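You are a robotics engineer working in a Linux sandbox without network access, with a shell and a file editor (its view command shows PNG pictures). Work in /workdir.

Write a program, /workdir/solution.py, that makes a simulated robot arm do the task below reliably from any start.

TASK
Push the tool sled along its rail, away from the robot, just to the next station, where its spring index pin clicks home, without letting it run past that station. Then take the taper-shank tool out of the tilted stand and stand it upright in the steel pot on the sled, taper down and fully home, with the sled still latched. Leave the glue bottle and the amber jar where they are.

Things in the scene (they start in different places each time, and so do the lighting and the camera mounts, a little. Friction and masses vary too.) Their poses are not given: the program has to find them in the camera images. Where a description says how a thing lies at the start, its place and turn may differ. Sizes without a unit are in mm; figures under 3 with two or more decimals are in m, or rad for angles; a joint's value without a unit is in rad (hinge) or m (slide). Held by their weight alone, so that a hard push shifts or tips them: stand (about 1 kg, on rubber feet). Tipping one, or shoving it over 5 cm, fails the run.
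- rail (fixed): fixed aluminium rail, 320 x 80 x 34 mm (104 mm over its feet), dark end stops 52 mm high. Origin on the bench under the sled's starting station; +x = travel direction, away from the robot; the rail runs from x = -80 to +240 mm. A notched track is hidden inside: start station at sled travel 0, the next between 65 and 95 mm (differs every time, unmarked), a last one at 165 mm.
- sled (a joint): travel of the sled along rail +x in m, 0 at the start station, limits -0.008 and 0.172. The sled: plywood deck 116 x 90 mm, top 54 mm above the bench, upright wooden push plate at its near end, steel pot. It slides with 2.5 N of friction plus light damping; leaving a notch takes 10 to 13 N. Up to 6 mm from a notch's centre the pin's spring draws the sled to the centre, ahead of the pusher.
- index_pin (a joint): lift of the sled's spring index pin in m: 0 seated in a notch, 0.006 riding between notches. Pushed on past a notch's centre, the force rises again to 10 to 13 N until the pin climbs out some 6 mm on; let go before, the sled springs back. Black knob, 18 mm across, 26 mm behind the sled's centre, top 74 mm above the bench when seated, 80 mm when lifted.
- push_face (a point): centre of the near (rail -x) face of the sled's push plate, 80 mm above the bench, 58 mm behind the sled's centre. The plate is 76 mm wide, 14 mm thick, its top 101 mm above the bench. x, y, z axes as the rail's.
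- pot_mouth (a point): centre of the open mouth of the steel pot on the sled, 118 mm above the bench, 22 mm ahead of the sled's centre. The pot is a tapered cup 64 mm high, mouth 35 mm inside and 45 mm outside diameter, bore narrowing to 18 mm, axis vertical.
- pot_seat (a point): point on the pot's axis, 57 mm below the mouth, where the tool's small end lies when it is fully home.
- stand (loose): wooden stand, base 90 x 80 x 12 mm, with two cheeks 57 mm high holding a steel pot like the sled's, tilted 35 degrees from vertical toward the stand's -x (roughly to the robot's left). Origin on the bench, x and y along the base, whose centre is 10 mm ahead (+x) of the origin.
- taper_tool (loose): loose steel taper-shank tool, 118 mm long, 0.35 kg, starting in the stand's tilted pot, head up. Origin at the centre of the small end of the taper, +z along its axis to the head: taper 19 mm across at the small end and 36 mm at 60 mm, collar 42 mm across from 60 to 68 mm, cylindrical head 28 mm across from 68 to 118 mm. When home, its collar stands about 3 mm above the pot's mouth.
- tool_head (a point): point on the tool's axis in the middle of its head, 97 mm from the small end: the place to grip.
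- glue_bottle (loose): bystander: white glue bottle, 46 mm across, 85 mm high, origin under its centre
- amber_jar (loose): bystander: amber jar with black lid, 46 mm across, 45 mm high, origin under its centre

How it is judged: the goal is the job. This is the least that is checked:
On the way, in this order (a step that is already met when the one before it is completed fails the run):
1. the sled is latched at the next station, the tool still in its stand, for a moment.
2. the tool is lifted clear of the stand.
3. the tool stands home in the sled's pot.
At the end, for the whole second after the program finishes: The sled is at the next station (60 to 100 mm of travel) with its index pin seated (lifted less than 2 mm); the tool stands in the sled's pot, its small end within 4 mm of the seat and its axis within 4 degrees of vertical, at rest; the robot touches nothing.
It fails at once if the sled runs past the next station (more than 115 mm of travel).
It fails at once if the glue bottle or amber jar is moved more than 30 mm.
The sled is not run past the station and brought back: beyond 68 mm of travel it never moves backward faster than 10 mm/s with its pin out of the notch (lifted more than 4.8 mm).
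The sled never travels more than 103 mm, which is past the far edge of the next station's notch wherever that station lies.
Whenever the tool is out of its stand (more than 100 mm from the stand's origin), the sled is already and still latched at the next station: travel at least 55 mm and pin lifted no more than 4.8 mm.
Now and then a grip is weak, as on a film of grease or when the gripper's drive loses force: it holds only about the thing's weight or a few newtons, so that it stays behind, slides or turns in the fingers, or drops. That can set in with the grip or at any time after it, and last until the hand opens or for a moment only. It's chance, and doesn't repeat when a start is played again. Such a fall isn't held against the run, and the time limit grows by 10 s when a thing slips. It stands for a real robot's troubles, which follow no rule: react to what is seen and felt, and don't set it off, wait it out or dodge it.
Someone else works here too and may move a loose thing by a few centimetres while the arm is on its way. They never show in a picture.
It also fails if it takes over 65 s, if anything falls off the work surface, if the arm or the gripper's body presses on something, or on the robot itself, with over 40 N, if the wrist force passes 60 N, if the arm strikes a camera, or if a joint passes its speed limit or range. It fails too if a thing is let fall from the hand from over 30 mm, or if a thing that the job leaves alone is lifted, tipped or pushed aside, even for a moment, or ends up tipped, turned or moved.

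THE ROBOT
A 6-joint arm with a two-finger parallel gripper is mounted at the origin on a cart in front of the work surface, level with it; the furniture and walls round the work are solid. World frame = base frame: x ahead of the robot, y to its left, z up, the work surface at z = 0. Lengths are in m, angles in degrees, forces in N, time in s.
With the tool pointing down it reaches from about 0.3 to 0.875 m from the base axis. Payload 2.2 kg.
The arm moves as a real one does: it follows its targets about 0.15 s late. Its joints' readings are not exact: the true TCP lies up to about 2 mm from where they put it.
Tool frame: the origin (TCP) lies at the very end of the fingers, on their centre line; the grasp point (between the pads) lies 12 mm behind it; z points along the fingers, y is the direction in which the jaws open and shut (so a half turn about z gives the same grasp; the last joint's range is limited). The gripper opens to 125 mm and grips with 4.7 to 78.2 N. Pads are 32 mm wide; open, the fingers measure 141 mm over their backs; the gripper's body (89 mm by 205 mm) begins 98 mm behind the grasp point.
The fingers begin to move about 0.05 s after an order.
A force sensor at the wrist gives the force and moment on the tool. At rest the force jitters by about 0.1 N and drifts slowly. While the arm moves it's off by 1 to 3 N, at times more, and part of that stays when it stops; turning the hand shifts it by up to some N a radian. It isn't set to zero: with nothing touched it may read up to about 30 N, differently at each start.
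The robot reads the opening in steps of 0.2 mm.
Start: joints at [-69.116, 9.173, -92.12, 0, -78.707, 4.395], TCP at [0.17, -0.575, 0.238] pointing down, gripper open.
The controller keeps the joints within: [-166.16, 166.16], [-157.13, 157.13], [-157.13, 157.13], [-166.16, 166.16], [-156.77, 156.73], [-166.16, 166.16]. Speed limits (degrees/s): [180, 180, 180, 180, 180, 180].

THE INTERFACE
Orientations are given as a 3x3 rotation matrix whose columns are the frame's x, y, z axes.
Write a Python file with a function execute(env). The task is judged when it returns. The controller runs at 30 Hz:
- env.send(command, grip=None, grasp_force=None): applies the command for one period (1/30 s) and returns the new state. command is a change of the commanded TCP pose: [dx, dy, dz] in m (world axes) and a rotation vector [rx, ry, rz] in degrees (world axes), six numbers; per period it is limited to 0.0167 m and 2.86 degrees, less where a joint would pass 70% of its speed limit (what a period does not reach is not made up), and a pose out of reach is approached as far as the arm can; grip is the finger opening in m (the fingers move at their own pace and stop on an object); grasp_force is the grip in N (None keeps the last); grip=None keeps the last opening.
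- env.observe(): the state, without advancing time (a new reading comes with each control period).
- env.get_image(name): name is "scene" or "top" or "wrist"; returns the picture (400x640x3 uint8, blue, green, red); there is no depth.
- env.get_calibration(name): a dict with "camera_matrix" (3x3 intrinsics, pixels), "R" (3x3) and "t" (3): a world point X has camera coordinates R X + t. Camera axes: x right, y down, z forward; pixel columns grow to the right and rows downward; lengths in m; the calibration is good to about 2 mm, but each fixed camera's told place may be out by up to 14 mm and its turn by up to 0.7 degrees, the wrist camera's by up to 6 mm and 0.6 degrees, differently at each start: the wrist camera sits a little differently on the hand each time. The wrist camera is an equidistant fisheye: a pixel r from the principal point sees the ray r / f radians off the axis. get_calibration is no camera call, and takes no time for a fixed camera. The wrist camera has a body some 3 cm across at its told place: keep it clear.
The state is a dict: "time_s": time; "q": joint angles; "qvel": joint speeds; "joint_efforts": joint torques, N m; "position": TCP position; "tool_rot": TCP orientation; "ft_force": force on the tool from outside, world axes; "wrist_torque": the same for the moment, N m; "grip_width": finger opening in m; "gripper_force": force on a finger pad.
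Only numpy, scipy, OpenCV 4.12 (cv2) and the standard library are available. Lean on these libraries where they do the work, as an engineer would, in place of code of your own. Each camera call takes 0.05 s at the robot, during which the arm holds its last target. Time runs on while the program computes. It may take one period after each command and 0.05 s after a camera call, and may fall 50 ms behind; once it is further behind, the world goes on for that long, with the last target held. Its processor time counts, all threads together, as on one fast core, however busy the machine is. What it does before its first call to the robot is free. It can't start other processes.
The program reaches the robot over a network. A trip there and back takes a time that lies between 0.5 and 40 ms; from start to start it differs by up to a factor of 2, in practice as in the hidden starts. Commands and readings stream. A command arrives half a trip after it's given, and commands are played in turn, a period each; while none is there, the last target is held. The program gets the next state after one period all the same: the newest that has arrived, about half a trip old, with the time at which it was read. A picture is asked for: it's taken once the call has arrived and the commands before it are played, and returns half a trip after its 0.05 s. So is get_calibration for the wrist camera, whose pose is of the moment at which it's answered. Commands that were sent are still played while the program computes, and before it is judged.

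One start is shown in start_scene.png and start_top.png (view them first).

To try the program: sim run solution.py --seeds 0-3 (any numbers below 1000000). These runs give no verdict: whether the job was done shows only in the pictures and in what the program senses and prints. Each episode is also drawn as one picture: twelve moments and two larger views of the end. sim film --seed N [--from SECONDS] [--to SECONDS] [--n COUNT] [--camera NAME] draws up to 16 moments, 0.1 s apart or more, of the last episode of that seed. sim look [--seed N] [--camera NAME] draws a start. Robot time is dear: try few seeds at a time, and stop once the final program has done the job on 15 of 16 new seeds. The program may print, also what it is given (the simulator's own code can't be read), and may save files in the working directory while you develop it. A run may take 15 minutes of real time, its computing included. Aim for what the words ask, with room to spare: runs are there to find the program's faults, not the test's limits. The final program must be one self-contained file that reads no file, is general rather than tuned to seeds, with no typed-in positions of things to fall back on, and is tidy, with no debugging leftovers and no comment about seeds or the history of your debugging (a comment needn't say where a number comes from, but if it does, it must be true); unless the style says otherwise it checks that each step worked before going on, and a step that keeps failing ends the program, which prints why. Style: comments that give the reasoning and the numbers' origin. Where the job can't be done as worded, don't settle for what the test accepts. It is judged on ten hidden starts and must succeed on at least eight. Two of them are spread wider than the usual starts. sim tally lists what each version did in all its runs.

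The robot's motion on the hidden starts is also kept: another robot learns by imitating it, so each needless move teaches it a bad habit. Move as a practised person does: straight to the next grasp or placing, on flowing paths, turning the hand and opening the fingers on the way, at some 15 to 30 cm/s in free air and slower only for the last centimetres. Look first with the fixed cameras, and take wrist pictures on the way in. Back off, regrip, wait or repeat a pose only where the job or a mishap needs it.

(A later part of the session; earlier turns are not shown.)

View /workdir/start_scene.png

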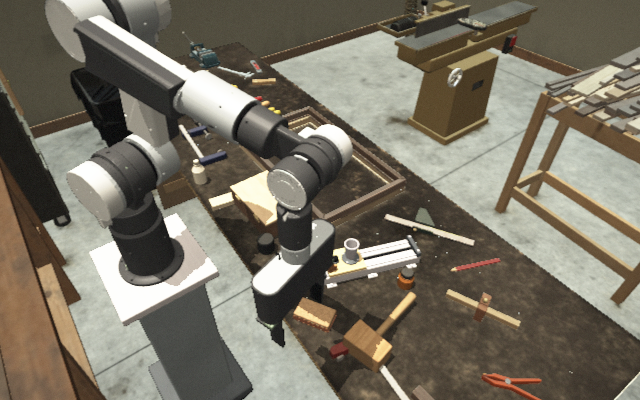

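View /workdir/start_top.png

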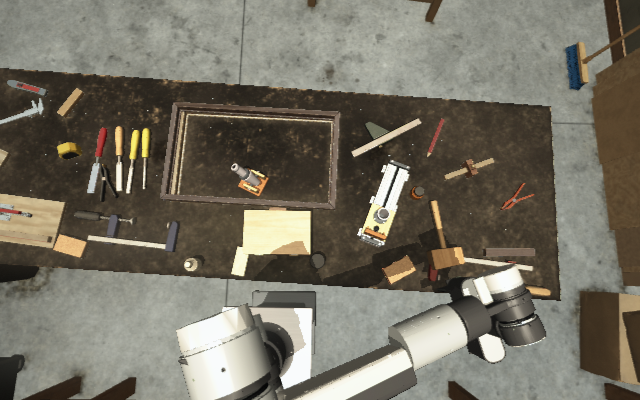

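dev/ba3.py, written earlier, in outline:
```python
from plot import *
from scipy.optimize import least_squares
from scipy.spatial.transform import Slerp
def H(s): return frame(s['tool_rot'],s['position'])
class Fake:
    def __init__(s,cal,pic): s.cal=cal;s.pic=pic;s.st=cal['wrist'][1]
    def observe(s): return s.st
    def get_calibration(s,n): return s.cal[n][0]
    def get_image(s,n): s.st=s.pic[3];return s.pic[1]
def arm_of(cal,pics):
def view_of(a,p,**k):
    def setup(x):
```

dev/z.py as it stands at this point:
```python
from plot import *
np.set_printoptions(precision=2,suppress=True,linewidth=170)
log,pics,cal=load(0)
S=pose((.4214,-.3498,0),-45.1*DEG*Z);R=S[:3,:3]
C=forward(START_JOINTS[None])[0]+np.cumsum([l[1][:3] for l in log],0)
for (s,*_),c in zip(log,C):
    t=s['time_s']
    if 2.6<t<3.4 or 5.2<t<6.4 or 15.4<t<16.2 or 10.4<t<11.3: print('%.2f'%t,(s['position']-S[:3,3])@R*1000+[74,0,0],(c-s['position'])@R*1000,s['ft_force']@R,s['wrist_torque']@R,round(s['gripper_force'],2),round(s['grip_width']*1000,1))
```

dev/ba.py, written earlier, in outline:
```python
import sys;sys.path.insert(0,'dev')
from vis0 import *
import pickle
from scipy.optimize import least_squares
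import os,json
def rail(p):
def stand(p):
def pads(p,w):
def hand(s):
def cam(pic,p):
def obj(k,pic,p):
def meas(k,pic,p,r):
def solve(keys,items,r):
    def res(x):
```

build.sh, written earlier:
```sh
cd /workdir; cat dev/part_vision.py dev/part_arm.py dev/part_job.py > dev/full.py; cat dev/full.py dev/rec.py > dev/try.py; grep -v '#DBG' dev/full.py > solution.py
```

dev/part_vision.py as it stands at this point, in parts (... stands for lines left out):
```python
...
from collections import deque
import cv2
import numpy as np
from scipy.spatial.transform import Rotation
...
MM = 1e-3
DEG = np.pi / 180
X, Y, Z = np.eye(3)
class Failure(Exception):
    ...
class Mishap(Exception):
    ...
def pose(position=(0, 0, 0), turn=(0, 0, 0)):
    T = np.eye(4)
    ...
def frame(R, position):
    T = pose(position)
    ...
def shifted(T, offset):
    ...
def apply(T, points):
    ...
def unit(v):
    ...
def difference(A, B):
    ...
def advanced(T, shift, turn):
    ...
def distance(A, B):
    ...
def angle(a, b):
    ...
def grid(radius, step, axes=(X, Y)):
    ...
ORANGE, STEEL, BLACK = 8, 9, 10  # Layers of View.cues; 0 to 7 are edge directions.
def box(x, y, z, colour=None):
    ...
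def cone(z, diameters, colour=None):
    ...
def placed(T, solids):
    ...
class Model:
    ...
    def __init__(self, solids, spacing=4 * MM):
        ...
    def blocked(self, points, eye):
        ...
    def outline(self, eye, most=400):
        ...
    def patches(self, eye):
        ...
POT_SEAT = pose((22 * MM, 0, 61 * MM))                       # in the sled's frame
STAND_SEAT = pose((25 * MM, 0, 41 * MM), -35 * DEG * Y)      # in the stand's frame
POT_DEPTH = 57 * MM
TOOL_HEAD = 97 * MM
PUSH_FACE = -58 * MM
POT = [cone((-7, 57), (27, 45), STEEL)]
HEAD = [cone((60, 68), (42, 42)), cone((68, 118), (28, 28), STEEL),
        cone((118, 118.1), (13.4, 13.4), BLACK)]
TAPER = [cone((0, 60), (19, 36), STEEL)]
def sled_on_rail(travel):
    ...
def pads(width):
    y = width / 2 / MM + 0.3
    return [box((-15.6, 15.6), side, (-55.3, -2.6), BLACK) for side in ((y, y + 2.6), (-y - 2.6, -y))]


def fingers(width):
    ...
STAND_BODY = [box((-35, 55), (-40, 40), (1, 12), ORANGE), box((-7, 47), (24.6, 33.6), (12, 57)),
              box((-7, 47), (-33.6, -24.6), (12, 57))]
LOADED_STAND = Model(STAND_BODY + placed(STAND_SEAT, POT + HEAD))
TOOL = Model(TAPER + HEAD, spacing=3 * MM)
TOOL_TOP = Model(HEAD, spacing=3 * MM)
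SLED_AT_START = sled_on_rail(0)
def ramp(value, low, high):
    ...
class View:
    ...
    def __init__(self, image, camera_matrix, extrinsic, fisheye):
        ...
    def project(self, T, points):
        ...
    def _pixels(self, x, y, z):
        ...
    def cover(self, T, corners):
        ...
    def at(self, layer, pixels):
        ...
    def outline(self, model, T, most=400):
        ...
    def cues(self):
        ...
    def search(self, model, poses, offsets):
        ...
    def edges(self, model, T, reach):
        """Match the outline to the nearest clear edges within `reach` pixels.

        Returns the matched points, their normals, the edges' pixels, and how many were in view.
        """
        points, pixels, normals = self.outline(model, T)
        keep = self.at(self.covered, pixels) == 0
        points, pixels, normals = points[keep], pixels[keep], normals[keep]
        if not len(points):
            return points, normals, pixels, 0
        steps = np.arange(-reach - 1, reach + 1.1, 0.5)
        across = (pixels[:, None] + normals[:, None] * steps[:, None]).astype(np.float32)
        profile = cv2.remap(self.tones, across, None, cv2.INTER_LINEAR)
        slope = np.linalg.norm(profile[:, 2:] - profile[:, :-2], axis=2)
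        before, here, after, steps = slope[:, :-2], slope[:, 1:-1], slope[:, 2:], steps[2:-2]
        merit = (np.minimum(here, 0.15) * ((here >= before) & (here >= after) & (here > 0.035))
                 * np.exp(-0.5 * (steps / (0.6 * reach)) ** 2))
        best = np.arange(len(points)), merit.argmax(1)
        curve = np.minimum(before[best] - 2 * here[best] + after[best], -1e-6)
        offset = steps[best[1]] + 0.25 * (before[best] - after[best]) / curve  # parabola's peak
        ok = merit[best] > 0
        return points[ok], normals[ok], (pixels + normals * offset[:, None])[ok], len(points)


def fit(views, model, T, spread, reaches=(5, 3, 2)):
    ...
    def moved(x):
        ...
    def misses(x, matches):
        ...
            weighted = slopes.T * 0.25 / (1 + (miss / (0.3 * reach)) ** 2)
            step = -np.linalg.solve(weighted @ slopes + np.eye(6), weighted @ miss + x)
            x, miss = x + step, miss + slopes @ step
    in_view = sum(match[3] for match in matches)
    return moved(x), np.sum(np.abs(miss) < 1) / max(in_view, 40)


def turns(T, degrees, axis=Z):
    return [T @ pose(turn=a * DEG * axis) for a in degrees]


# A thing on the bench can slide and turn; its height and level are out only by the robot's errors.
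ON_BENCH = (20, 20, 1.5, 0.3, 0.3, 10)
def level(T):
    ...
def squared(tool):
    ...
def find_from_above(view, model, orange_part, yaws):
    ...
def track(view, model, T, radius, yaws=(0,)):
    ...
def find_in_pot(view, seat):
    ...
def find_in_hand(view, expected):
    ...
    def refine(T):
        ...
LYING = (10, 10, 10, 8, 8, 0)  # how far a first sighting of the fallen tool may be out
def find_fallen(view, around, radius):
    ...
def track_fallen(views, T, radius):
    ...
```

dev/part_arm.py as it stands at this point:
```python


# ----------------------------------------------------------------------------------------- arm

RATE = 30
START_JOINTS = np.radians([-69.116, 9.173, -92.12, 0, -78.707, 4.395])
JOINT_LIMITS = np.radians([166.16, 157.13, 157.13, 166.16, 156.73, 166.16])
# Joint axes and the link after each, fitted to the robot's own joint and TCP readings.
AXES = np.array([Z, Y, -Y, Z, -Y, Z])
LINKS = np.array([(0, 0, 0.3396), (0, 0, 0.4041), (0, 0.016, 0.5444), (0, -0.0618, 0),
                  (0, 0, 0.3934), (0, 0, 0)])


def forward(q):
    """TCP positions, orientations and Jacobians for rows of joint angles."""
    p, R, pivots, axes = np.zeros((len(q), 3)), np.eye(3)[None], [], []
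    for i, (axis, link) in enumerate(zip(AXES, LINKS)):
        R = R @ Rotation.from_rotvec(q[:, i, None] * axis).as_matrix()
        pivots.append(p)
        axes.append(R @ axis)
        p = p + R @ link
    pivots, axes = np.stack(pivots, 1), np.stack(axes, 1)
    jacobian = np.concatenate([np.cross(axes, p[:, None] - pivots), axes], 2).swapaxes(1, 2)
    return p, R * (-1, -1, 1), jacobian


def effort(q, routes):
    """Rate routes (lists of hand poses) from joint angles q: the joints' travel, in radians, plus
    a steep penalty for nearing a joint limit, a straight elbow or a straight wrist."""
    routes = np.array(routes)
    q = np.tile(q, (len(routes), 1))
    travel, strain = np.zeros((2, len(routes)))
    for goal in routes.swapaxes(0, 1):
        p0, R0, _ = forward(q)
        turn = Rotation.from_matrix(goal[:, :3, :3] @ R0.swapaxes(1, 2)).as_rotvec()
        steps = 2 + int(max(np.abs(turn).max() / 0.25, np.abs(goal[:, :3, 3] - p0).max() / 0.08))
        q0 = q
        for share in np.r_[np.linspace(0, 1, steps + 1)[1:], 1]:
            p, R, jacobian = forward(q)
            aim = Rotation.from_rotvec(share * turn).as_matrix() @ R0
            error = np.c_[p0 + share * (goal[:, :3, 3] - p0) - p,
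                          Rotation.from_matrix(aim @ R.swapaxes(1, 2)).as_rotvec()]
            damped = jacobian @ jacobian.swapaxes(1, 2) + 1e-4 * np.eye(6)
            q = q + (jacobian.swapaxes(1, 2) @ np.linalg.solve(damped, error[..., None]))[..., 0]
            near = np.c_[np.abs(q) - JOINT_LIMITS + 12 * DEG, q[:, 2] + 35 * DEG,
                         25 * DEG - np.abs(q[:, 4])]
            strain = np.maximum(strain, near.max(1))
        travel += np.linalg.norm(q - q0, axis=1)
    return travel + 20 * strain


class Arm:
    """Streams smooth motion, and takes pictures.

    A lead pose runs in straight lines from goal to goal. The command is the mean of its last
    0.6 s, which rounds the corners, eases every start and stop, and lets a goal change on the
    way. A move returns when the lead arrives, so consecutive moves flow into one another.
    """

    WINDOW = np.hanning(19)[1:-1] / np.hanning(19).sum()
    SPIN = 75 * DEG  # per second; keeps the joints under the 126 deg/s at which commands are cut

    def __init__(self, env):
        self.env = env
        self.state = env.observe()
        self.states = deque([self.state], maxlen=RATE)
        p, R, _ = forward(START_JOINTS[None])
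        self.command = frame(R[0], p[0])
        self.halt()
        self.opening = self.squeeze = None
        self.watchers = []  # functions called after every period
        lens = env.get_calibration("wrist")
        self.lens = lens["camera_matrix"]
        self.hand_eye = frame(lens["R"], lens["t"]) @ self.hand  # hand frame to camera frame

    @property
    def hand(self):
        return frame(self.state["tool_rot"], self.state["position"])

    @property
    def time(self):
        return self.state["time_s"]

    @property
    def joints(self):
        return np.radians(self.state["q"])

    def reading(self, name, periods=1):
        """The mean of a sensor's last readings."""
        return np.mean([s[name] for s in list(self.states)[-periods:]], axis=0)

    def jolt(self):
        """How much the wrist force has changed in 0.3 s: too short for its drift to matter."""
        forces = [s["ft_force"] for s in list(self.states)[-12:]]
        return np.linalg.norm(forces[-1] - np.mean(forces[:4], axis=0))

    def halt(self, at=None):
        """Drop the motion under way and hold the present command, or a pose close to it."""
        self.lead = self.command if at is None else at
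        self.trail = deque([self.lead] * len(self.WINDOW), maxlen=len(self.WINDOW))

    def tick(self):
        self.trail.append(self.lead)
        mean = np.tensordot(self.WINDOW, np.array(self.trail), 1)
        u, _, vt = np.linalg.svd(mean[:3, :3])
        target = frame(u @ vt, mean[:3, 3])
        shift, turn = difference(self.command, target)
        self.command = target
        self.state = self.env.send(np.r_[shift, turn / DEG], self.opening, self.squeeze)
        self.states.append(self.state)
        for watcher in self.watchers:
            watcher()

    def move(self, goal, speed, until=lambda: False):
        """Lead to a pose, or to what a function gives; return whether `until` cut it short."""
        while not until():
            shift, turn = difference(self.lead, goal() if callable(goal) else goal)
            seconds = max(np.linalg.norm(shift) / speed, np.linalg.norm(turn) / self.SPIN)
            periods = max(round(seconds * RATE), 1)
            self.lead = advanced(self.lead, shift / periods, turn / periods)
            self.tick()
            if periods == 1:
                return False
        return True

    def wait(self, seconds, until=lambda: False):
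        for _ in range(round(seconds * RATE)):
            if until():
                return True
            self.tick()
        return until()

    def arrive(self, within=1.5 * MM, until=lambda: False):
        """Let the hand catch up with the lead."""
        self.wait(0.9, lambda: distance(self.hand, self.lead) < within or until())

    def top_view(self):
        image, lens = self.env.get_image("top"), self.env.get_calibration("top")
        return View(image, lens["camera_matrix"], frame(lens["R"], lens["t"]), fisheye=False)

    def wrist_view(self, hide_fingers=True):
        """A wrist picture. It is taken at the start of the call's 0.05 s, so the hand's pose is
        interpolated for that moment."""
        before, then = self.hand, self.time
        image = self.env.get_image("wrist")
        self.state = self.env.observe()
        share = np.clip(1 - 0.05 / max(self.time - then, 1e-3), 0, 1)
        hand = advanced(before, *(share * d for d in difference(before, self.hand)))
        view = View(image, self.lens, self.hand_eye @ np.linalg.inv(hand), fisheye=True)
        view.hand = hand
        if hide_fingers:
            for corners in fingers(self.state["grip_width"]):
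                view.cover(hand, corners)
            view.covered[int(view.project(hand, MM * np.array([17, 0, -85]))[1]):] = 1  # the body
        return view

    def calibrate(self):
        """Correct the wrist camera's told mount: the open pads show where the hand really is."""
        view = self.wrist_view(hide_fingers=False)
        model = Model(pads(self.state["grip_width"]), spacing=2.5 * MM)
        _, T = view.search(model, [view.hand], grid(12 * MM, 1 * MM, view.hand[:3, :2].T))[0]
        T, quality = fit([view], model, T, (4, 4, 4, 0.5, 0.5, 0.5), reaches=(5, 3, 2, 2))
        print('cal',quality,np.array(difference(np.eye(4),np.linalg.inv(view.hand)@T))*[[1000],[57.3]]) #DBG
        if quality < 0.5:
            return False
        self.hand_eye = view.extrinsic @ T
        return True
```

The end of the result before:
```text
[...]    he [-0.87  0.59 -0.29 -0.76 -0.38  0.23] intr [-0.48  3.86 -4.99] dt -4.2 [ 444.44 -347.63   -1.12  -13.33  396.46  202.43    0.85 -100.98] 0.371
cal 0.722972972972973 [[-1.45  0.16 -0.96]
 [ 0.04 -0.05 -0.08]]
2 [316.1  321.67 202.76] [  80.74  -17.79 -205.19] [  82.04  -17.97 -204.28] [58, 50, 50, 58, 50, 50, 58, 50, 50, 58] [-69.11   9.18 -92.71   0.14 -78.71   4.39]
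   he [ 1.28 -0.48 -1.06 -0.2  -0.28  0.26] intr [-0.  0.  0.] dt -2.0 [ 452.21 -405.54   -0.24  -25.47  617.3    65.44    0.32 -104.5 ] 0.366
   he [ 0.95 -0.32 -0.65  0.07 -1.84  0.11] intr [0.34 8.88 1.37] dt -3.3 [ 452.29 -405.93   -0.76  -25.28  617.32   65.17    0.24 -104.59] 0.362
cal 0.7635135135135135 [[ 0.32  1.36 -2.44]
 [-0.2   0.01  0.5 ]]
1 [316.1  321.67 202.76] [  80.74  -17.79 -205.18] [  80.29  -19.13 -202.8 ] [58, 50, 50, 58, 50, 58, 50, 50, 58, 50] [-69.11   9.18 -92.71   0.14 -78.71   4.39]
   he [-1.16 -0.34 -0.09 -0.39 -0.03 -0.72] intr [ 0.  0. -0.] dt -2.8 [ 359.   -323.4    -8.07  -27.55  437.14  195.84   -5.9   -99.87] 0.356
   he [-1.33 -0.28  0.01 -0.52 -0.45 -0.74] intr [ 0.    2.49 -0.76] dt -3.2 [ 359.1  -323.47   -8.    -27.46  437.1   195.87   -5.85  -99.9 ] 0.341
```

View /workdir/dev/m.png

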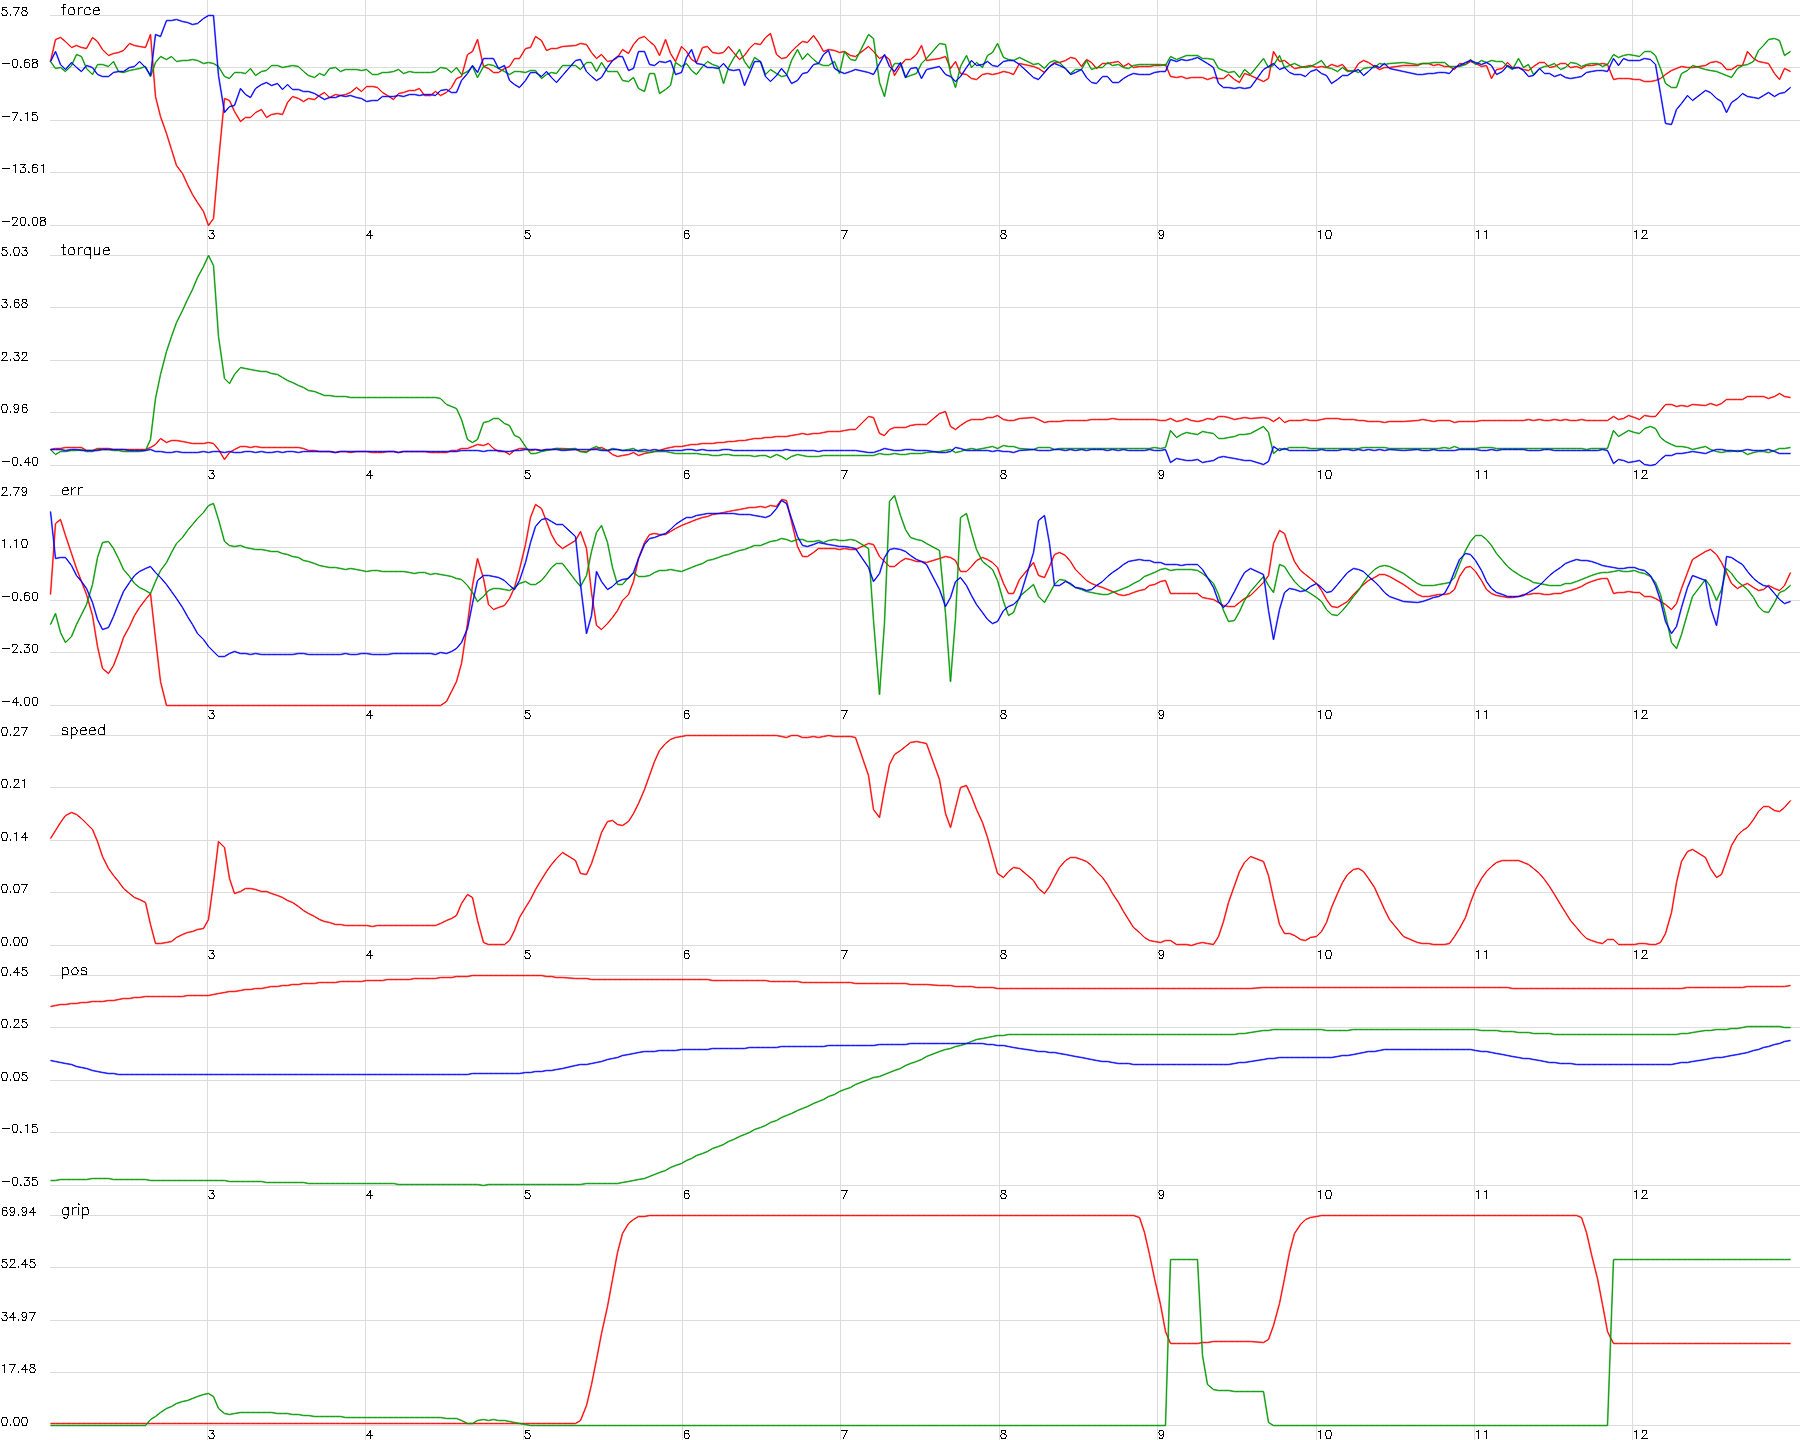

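```bash
cd /workdir; cat > dev/z.py <<'E'
from ba3 import *
ims=[]
for run in (1,2):
    log,pics,cal=load(run);a=arm_of(cal,pics);W=[p for p in pics if p[0]=='wrist']
    for p in (W[0],W[7]):
        v=view_of(a,p,hide_fingers=False);uv=v.outline(Model(pads(p[3]['grip_width'])),v.hand)[1]
        im=cv2.resize(np.clip(p[1][210:340,210:510]*1.8,0,255).astype(np.uint8),None,fx=6,fy=6,interpolation=cv2.INTER_CUBIC)[::1]
        for q in (uv-[209.5,209.5])*6-.5: cv2.circle(im,tuple(np.round(q).astype(int)),1,(0,255,0),-1)
        ims.append(im)
cv2.imwrite('dev/m.png',np.vstack(ims[:3]))
E
python3 dev/z.py
```

View /workdir/dev/m.png

```text
cal 0.7635135135135135 [[ 0.32  1.36 -2.44]
 [-0.2   0.01  0.5 ]]
cal 0.722972972972973 [[-1.45  0.16 -0.96]
 [ 0.04 -0.05 -0.08]]
```

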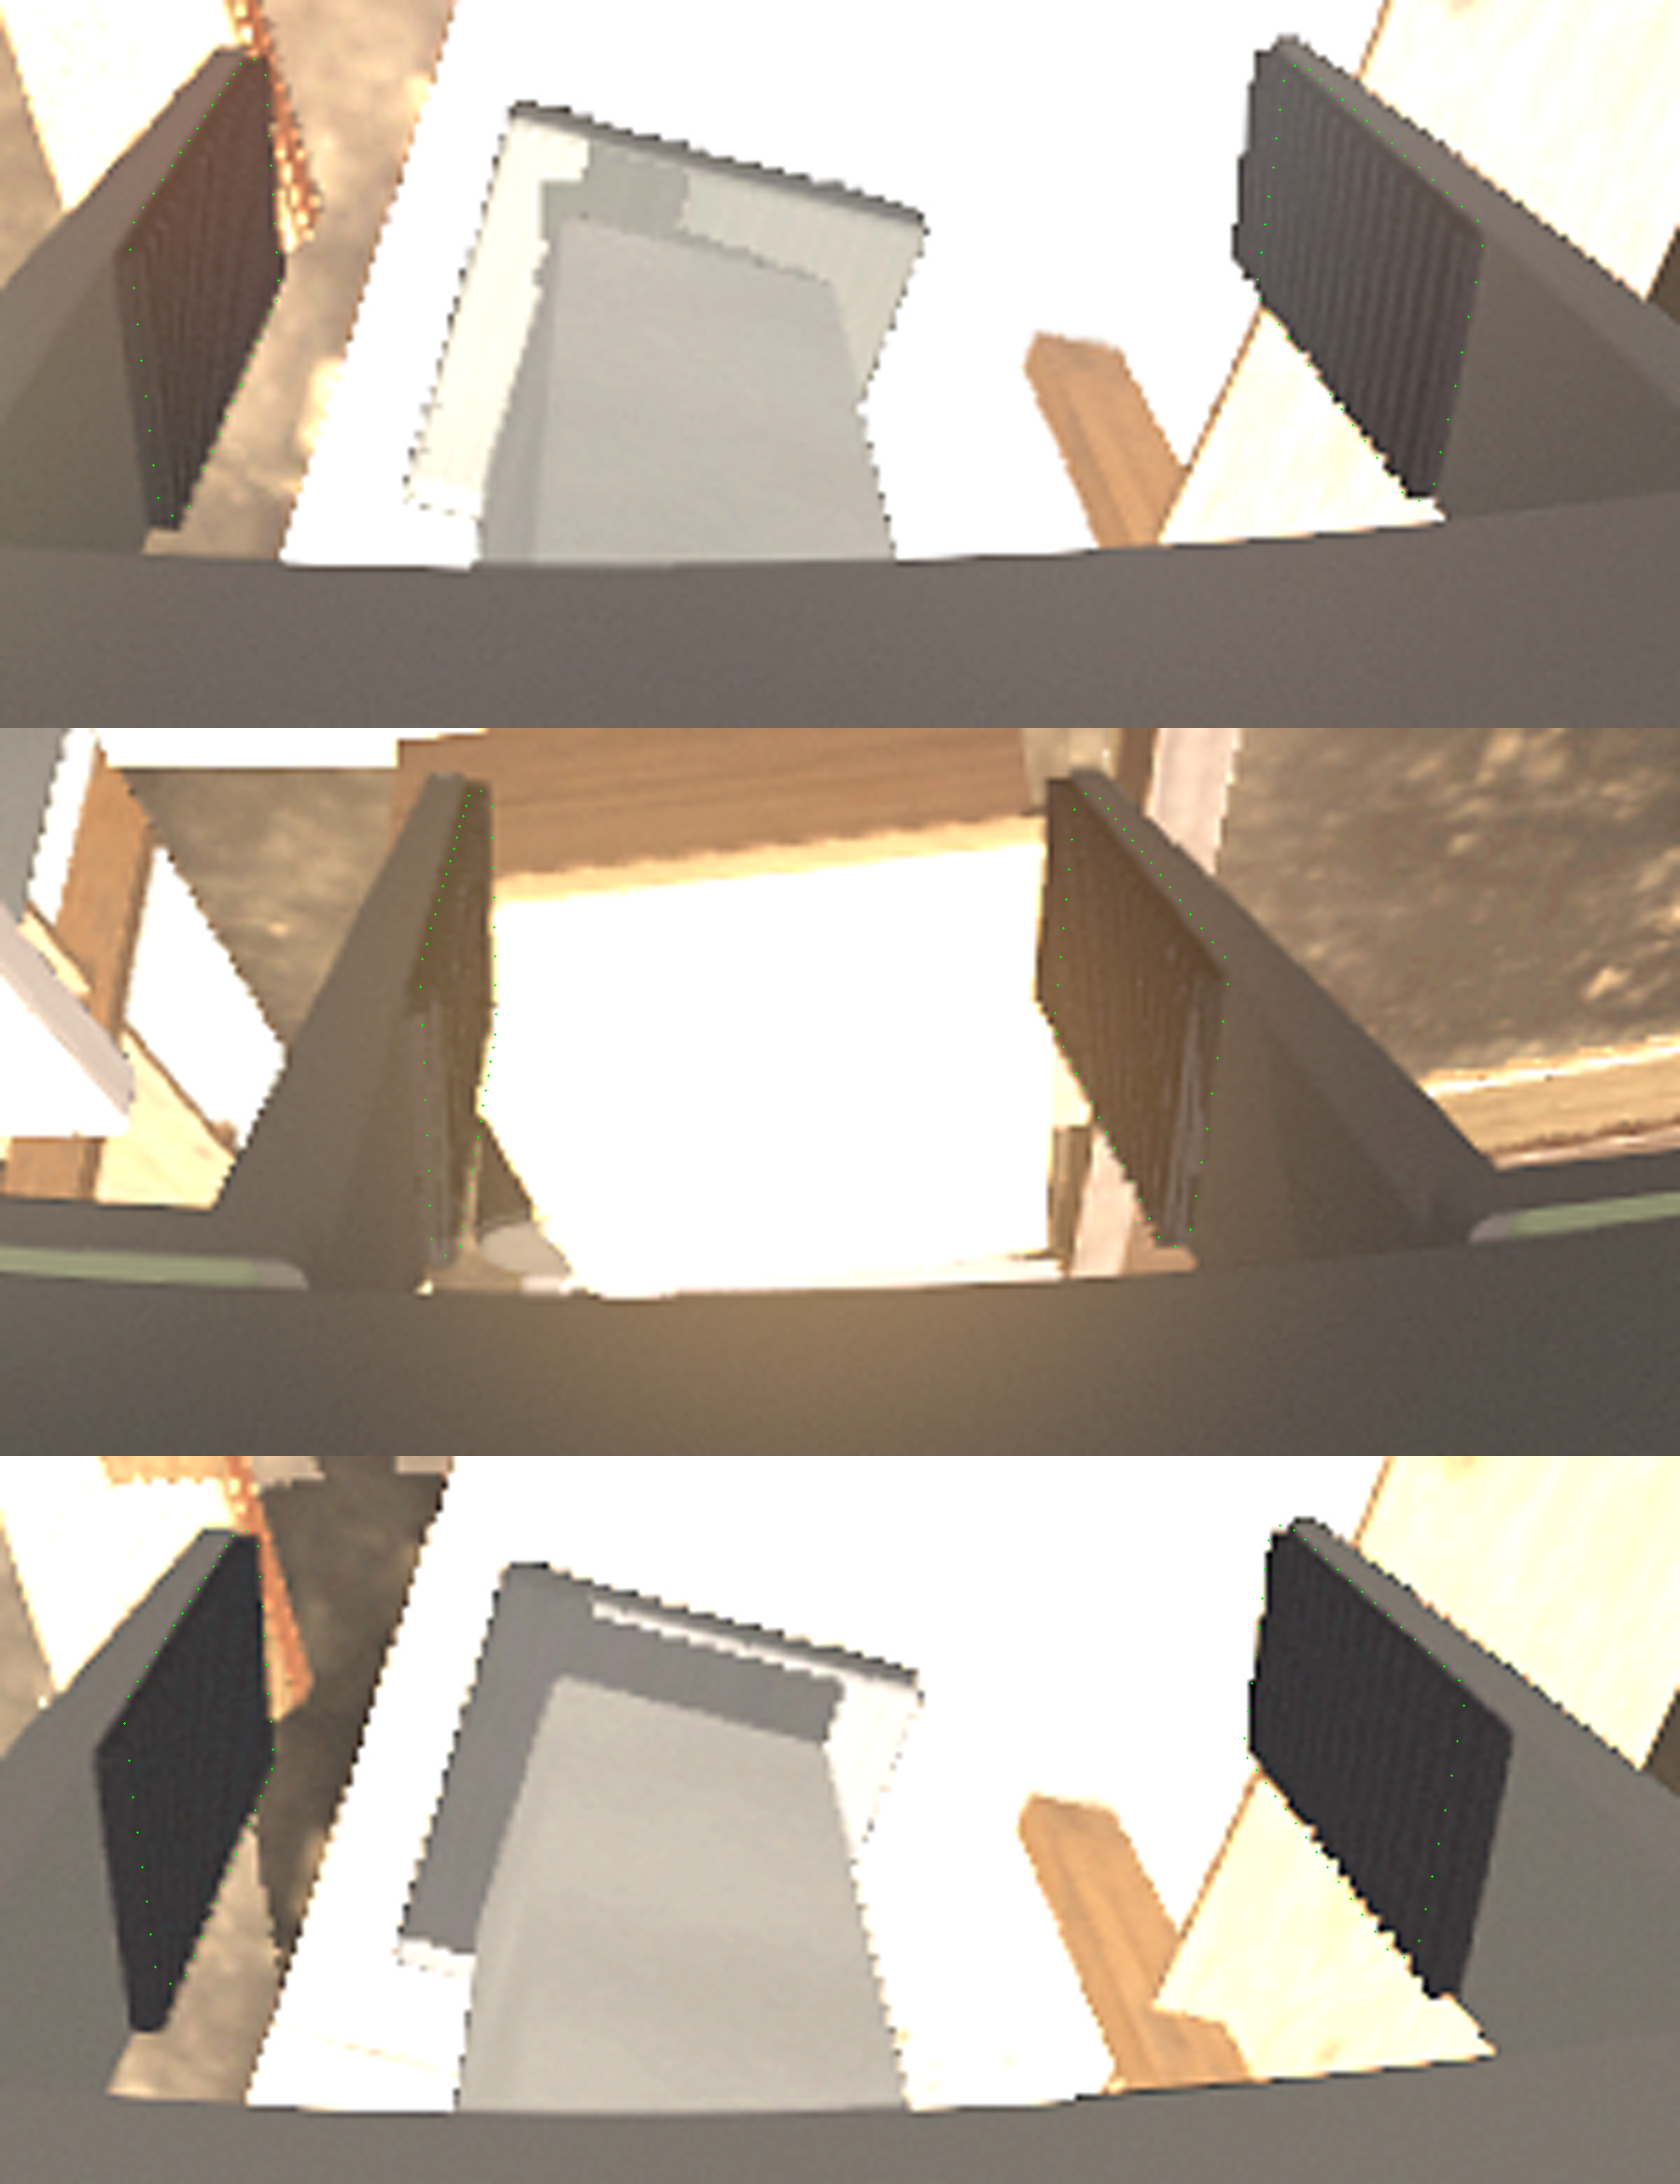

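```bash
cd /workdir; cat > dev/ba4.py <<'E'
from ba import *
import ba
par['padL']=63;par['padz']=-1.5
its=[('p',pics[i]) for i in (1,2,3,6,7,8,13,16,17,19,20,22)]
for r in (4,3,2): solve('padL padT padz padw pady'.split(),its,r)
print({k:round(par[k],2) for k in 'padL padT padz padw pady hx hy hz ha hb hc'.split()})
for r in (2,2): solve('padL padT padz padw pady hx hy hz ha hb hc rx ry rz ryaw sx sy sz syaw seatx seatz'.split(),its+items,r)
print({k:round(v,2) for k,v in par.items()})
draw(its[:6])
# axial brightness profile of the tool
for i in (19,21,17,22):
    pic=pics[i];C,K=cam(pic,par);T=obj('s',pic,par)[1]@pose([par['seatx']*MM,0,par['seatz']*MM],[0,-np.radians(35),0])
    e=np.linalg.inv(C@T)[:3,3];a=np.arctan2(e[1],e[0])+np.linspace(-.5,.5,15);z=np.arange(102,116,.5)
    print(i,[int(np.mean(cv2.remap(pic['im'][...,1].astype(np.float32),proj(K,apply(C@T,MM*np.c_[14*np.cos(a),14*np.sin(a),a*0+h]))[None].astype(np.float32),None,1))) for h in z])
print(z)
E
python3 dev/ba4.py
```

View /workdir/dev/m.png

```text
4 0.41929341541693277
3 0.34667581576531825
2 0.25414105745249604
{'padL': 66.88, 'padT': 2.0, 'padz': -2.26, 'padw': 16.26, 'pady': 0.47, 'hx': 3.63, 'hy': 4.74, 'hz': 1.05, 'ha': -0.04, 'hb': -0.51, 'hc': 0.18}
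2 0.3244731702315423
2 0.3238831942641361
{'hx': 3.91, 'hy': 4.71, 'hz': 1.03, 'ha': -0.05, 'hb': -0.53, 'hc': -0.03, 'f': 0, 'cx': 0, 'cy': 0, 'rx': 419.81, 'ry': -350.53, 'rz': 0.11, 'ryaw': -44.99, 'sx': 667.33, 'sy': 180.91, 'sz': 0.87, 'syaw': -137.78, 'seatx': 25.13, 'seatz': 40.87, 'ch0': -6.9, 'ch1': 47.18, 'chi': 24.6, 'cho': 33.65, 'b0': 1.19, 'hole': 13.37, 'fl': 53.1, 'flz': 58.09, 'gro': 5.66, 'padL': 64.57, 'padT': 3.06, 'padz': -1.92, 'padw': 14.94, 'pady': 0.5, 'deckz': 41.23, 'potb': 26.87, 'potz': -8.46, 'gz0': 106, 'gz1': 109}
19 [170, 170, 168, 166, 163, 161, 158, 156, 152, 143, 130, 112, 97, 90, 90, 94, 105, 121, 138, 151, 161, 167, 169, 170, 170, 170, 169, 169]
21 [199, 198, 195, 194, 196, 196, 185, 164, 143, 124, 112, 110, 114, 124, 139, 162, 186, 198, 203, 203, 203, 202, 202, 202, 202, 202, 201, 201]
17 [157, 156, 155, 152, 149, 144, 138, 131, 120, 109, 99, 91, 88, 89, 94, 101, 112, 123, 133, 141, 146, 151, 153, 154, 154, 153, 152, 151]
22 [138, 138, 137, 137, 136, 132, 126, 117, 108, 96, 84, 77, 74, 75, 81, 90, 106, 122, 135, 139, 140, 139, 139, 138, 138, 139, 139, 140]
[102.  102.5 103.  103.5 104.  104.5 105.  105.5 106.  106.5 107.  107.5 108.  108.5 109.  109.5 110.  110.5 111.  111.5 112.  112.5 113.  113.5
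 114.  114.5 115.  115.5]
```

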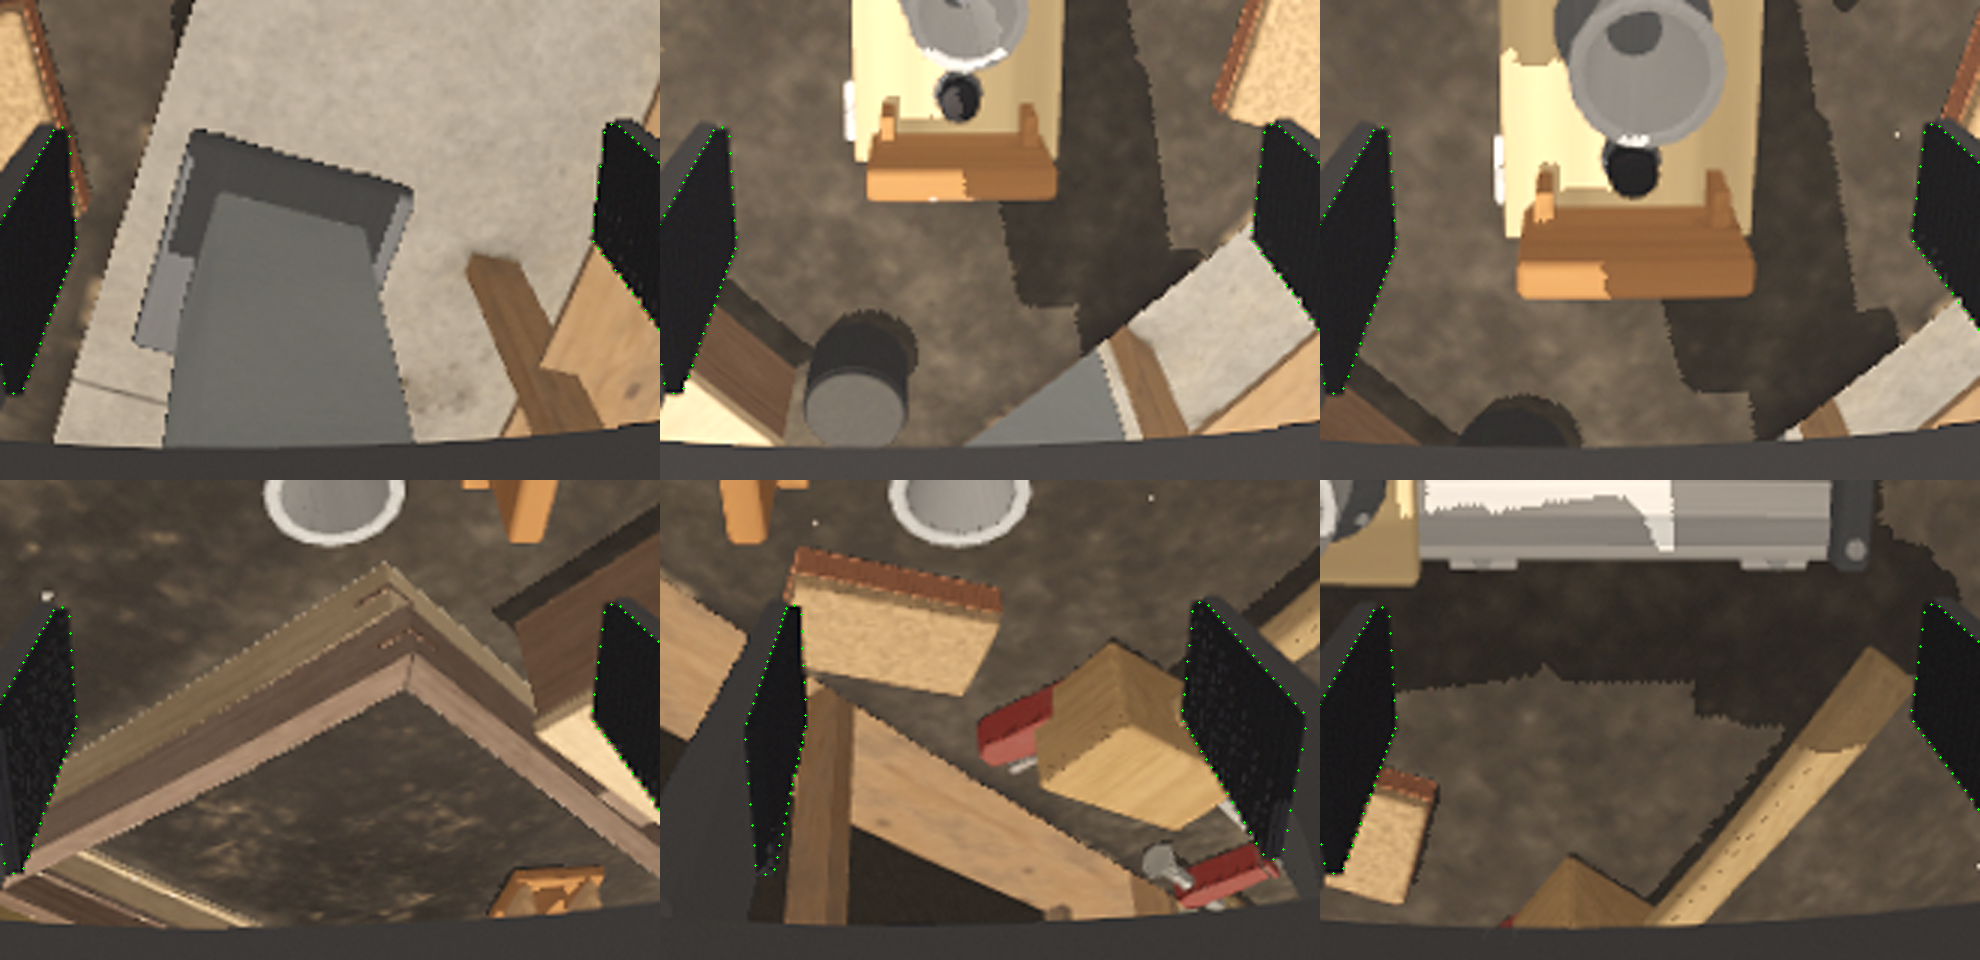

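```bash
cd /workdir; python3 - <<'E'
s=open('dev/part_vision.py').read()
s=s.replace('''    y = width / 2 / MM + 0.3
    return [box((-15.6, 15.6), side, (-55.3, -2.6), BLACK) for side in ((y, y + 2.6), (-y - 2.6, -y))]''','''    y = width / 2 / MM + 0.5
    return [box((-15.5, 15.5), side, (-65.5, -2), BLACK) for side in ((y, y + 2.6), (-y - 2.6, -y))]''')
open('dev/part_vision.py','w').write(s)
s=open('dev/part_arm.py').read()
s=s.replace('''        _, T = view.search(model, [view.hand], grid(12 * MM, 1 * MM, view.hand[:3, :2].T))[0]
        T, quality = fit([view], model, T, (4, 4, 4, 0.5, 0.5, 0.5), reaches=(5, 3, 2, 2))
''','''        depths = [view.hand @ pose(z * MM * Z) for z in (-6, -3, 0, 3, 6)]
        guesses = view.search(model, depths, grid(12 * MM, 1 * MM, view.hand[:3, :2].T))[:3]
        T, quality = best(fit([view], model, T, (4, 4, 4, 0.5, 0.5, 0.5), reaches=(4, 3, 2, 2))
                          for _, T in guesses)
''')
s=s.replace("share = np.clip(1 - 0.05 / max(self.time - then, 1e-3), 0, 1)","share = max(1 - 0.053 / max(self.time - then, 1e-3), -0.1)")
open('dev/part_arm.py','w').write(s)
s=open('dev/part_vision.py').read()
s=s.replace('''def turns(''','''def best(fits):
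    return max(fits, key=lambda result: result[1])


def turns(''')
s=s.replace("best = np.arange(len(points)), merit.argmax(1)","peak = np.arange(len(points)), merit.argmax(1)").replace("[best]","[peak]").replace("best[1]] +","peak[1]] +")
open('dev/part_vision.py','w').write(s)
E
sh dev/build.sh; cat > dev/ba5.py <<'E'
from ba3 import *
import scipy.sparse
def padm(p,w,counts=None):
    y=w*500+p[0];return [box((p[1],p[2]),s,(p[3],p[4]),BLACK) for s in((y,y+p[5]),(-y-p[5],-y))]
runs=[]
for run,sl,st,t1,t2,t3 in((0,(421,-350,-45.1),(667.5,181.5,-138),3,8,10),(4,(446,-298,-3.7),(449,142,-88),3,6,8),(3,(444,-348,-13.6),(397,202,-100.7),3,7,9),(2,(452.5,-405,-25.8),(618,65.5,-105),3,6,8),(1,(358,-319.5,-27),(434,197.5,-100),3,7,9)):
    log,pics,cal=load(run);a=arm_of(cal,pics);W=[p for p in pics if p[0]=='wrist']
    items=[('p',W[0])]*3+[('r',p) for p in W[1:] if p[3]['time_s']<t1]+[('s',p) for p in W if t2<p[3]['time_s']<t3]
    runs.append((a,[(k,view_of(a,p,hide_fingers=k!='p')) for k,p in items],np.r_[np.zeros(6),sl[:2],0,sl[2],st[:2],0,st[2]]))
    for k,v in runs[-1][1][3:]:
        T,q=track(v,*({'r':(SLED_AT_START,pose((sl[0]*MM,sl[1]*MM,0),sl[2]*DEG*Z)),'s':(LOADED_STAND,pose((st[0]*MM,st[1]*MM,0),st[2]*DEG*Z))}[k]),.012);dbg(k,T,q)
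p0=np.array([.5,-15.5,15.5,-65.5,-2,2.6]);x=np.r_[p0,np.concatenate([r[2] for r in runs])];x0=x.copy()
sig=np.r_[np.ones(6)*2,np.tile([5,5,5,.6,.6,.6,9,9,.3,5,9,9,.3,5],5)]
base=np.array([r for r,_ in padm(p0,.125095)])
def warp(P,p):
    s=np.sign(P[:,1]);P=P/MM;y=62.5475
    return MM*np.c_[np.interp(P[:,0],p0[1:3],p[1:3]),s*np.interp(abs(P[:,1]),[y+p0[0],y+p0[0]+p0[5]],[y+p[0],y+p[0]+p[5]]),np.interp(P[:,2],p0[3:5],p[3:5])]
PM=Model(padm(p0,.125095),2.5*MM)
def each(x):
    for j,(a,its,_) in enumerate(runs):
        y=x[6+14*j:20+14*j]
        for k,v in its:
            v.extrinsic=pose(y[:3]*MM,y[3:6]*DEG)@a.hand_eye@np.linalg.inv(v.hand);w=y[6:10] if k=='r' else y[10:]
            yield k,v,(v.hand if k=='p' else pose(w[:3]*MM,w[3]*DEG*Z))
for r in(4,3,2):
    ms=[v.edges({'p':PM,'r':SLED_AT_START,'s':LOADED_STAND}[k],T,r+(k=='p')) for k,v,T in each(x)]
    def res(x): return np.concatenate([((v.project(T,warp(m[0],x) if k=='p' else m[0])-m[2])*m[1]).sum(1) for (k,v,T),m in zip(each(x),ms)]+[(x-x0)/sig*1.5])
    x=least_squares(res,x,loss='soft_l1',f_scale=.25*r,max_nfev=6).x;print(x[:6])
print(x[6:].reshape(5,-1))
E
python3 dev/ba5.py
```

```text
cal 0.9390243902439024 [[-5.03  1.78 -0.26]
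 [ 0.29 -0.02 -0.18]]
r [ 422.1 -350.1   -0.6] yaw -45.4 tilt 0.0 0.873
r [ 421.2 -351.2   -0.4] yaw -45.3 tilt 0.1 0.857
r [ 421.1 -350.3    0.1] yaw -45.1 tilt 0.0 0.803
s [668.5 181.3   0. ] yaw -138.1 tilt 0.0 0.963
s [667.9 180.8   0.3] yaw -138.2 tilt 0.0 0.912
s [667.8 182.3   0.4] yaw -137.9 tilt 0.0 0.93
s [666.7 180.6   0.7] yaw -138.2 tilt 0.0 0.966
cal 0.926829268292683 [[-3.98 -3.88  0.37]
 [ 0.12 -0.02 -0.19]]
r [ 446.6 -296.4   -0.7] yaw -3.6 tilt 0.0 0.843
r [ 446.2 -299.9   -0.1] yaw -3.9 tilt 0.1 0.883
s [449.5 142.6  -0. ] yaw -88.1 tilt 0.1 0.914
s [449.5 142.2   0. ] yaw -88.2 tilt 0.2 0.893
s [449.1 141.9   0. ] yaw -88.2 tilt 0.2 0.881
cal 0.9390243902439024 [[-6.23  1.38  2.17]
 [-0.2  -0.04  0.1 ]]
r [ 444.2 -350.2   -0.1] yaw -13.8 tilt 0.1 0.829
r [ 444.8 -347.8    0. ] yaw -13.1 tilt 0.0 0.724
s [397.4 202.9   0. ] yaw -100.8 tilt 0.1 0.9
s [397.7 202.7   0.3] yaw -100.6 tilt 0.2 0.885
s [397.4 201.7  -0. ] yaw -100.9 tilt 0.2 0.948
cal 0.926829268292683 [[-1.58  0.31 -1.05]
 [ 0.11 -0.06 -0.01]]
r [ 452.9 -405.4   -0.4] yaw -25.9 tilt 0.0 0.878
r [ 452.1 -406.3    0.2] yaw -25.8 tilt 0.0 0.825
s [618.2  65.1   0.2] yaw -104.9 tilt 0.1 0.952
s [617.7  65.    0.4] yaw -104.9 tilt 0.1 0.931
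s [617.   64.9   0.4] yaw -105.0 tilt 0.1 0.87
cal 0.9390243902439024 [[-0.42  0.41  5.92]
 [ 0.06 -0.06 -0.25]]
r [ 359.1 -322.3   -0.9] yaw -27.8 tilt 0.1 0.868
r [ 358.4 -323.5    0. ] yaw -27.8 tilt 0.0 0.85
s [438.6 198.6   0.2] yaw -100.0 tilt 0.1 0.944
s [438.4 198.3   0.1] yaw -100.1 tilt 0.1 0.923
s [438.  198.7  -0.1] yaw -100.0 tilt 0.1 0.88
[ -0.41 -13.79  15.76 -66.51  -4.74   2.9 ]
[ -0.45 -13.78  15.72 -66.09  -4.41   2.93]
[ -0.64 -13.63  15.74 -66.54  -5.     2.92]
[[   0.55   -0.57   -0.84   -0.04   -0.21    0.11  420.42 -350.14   -1.7   -45.19  667.    180.15    0.33 -137.98]
 [   0.16   -0.94   -0.65   -0.22   -0.1     0.01  445.8  -299.25    1.03   -3.18  449.43  142.21    0.02  -87.72]
 [  -0.83   -0.13   -0.85    0.08    0.21    0.18  444.17 -347.82   -1.18  -13.69  396.69  202.22    0.82 -100.94]
 [   0.47   -0.69   -0.89   -0.11   -0.18    0.1   451.59 -405.98   -0.04  -25.63  617.4    64.51    0.2  -104.56]
 [  -0.46   -0.7    -0.67   -0.16    0.06    0.01  358.42 -323.4    -0.04  -27.63  437.31  198.45   -0.16  -98.92]]
```

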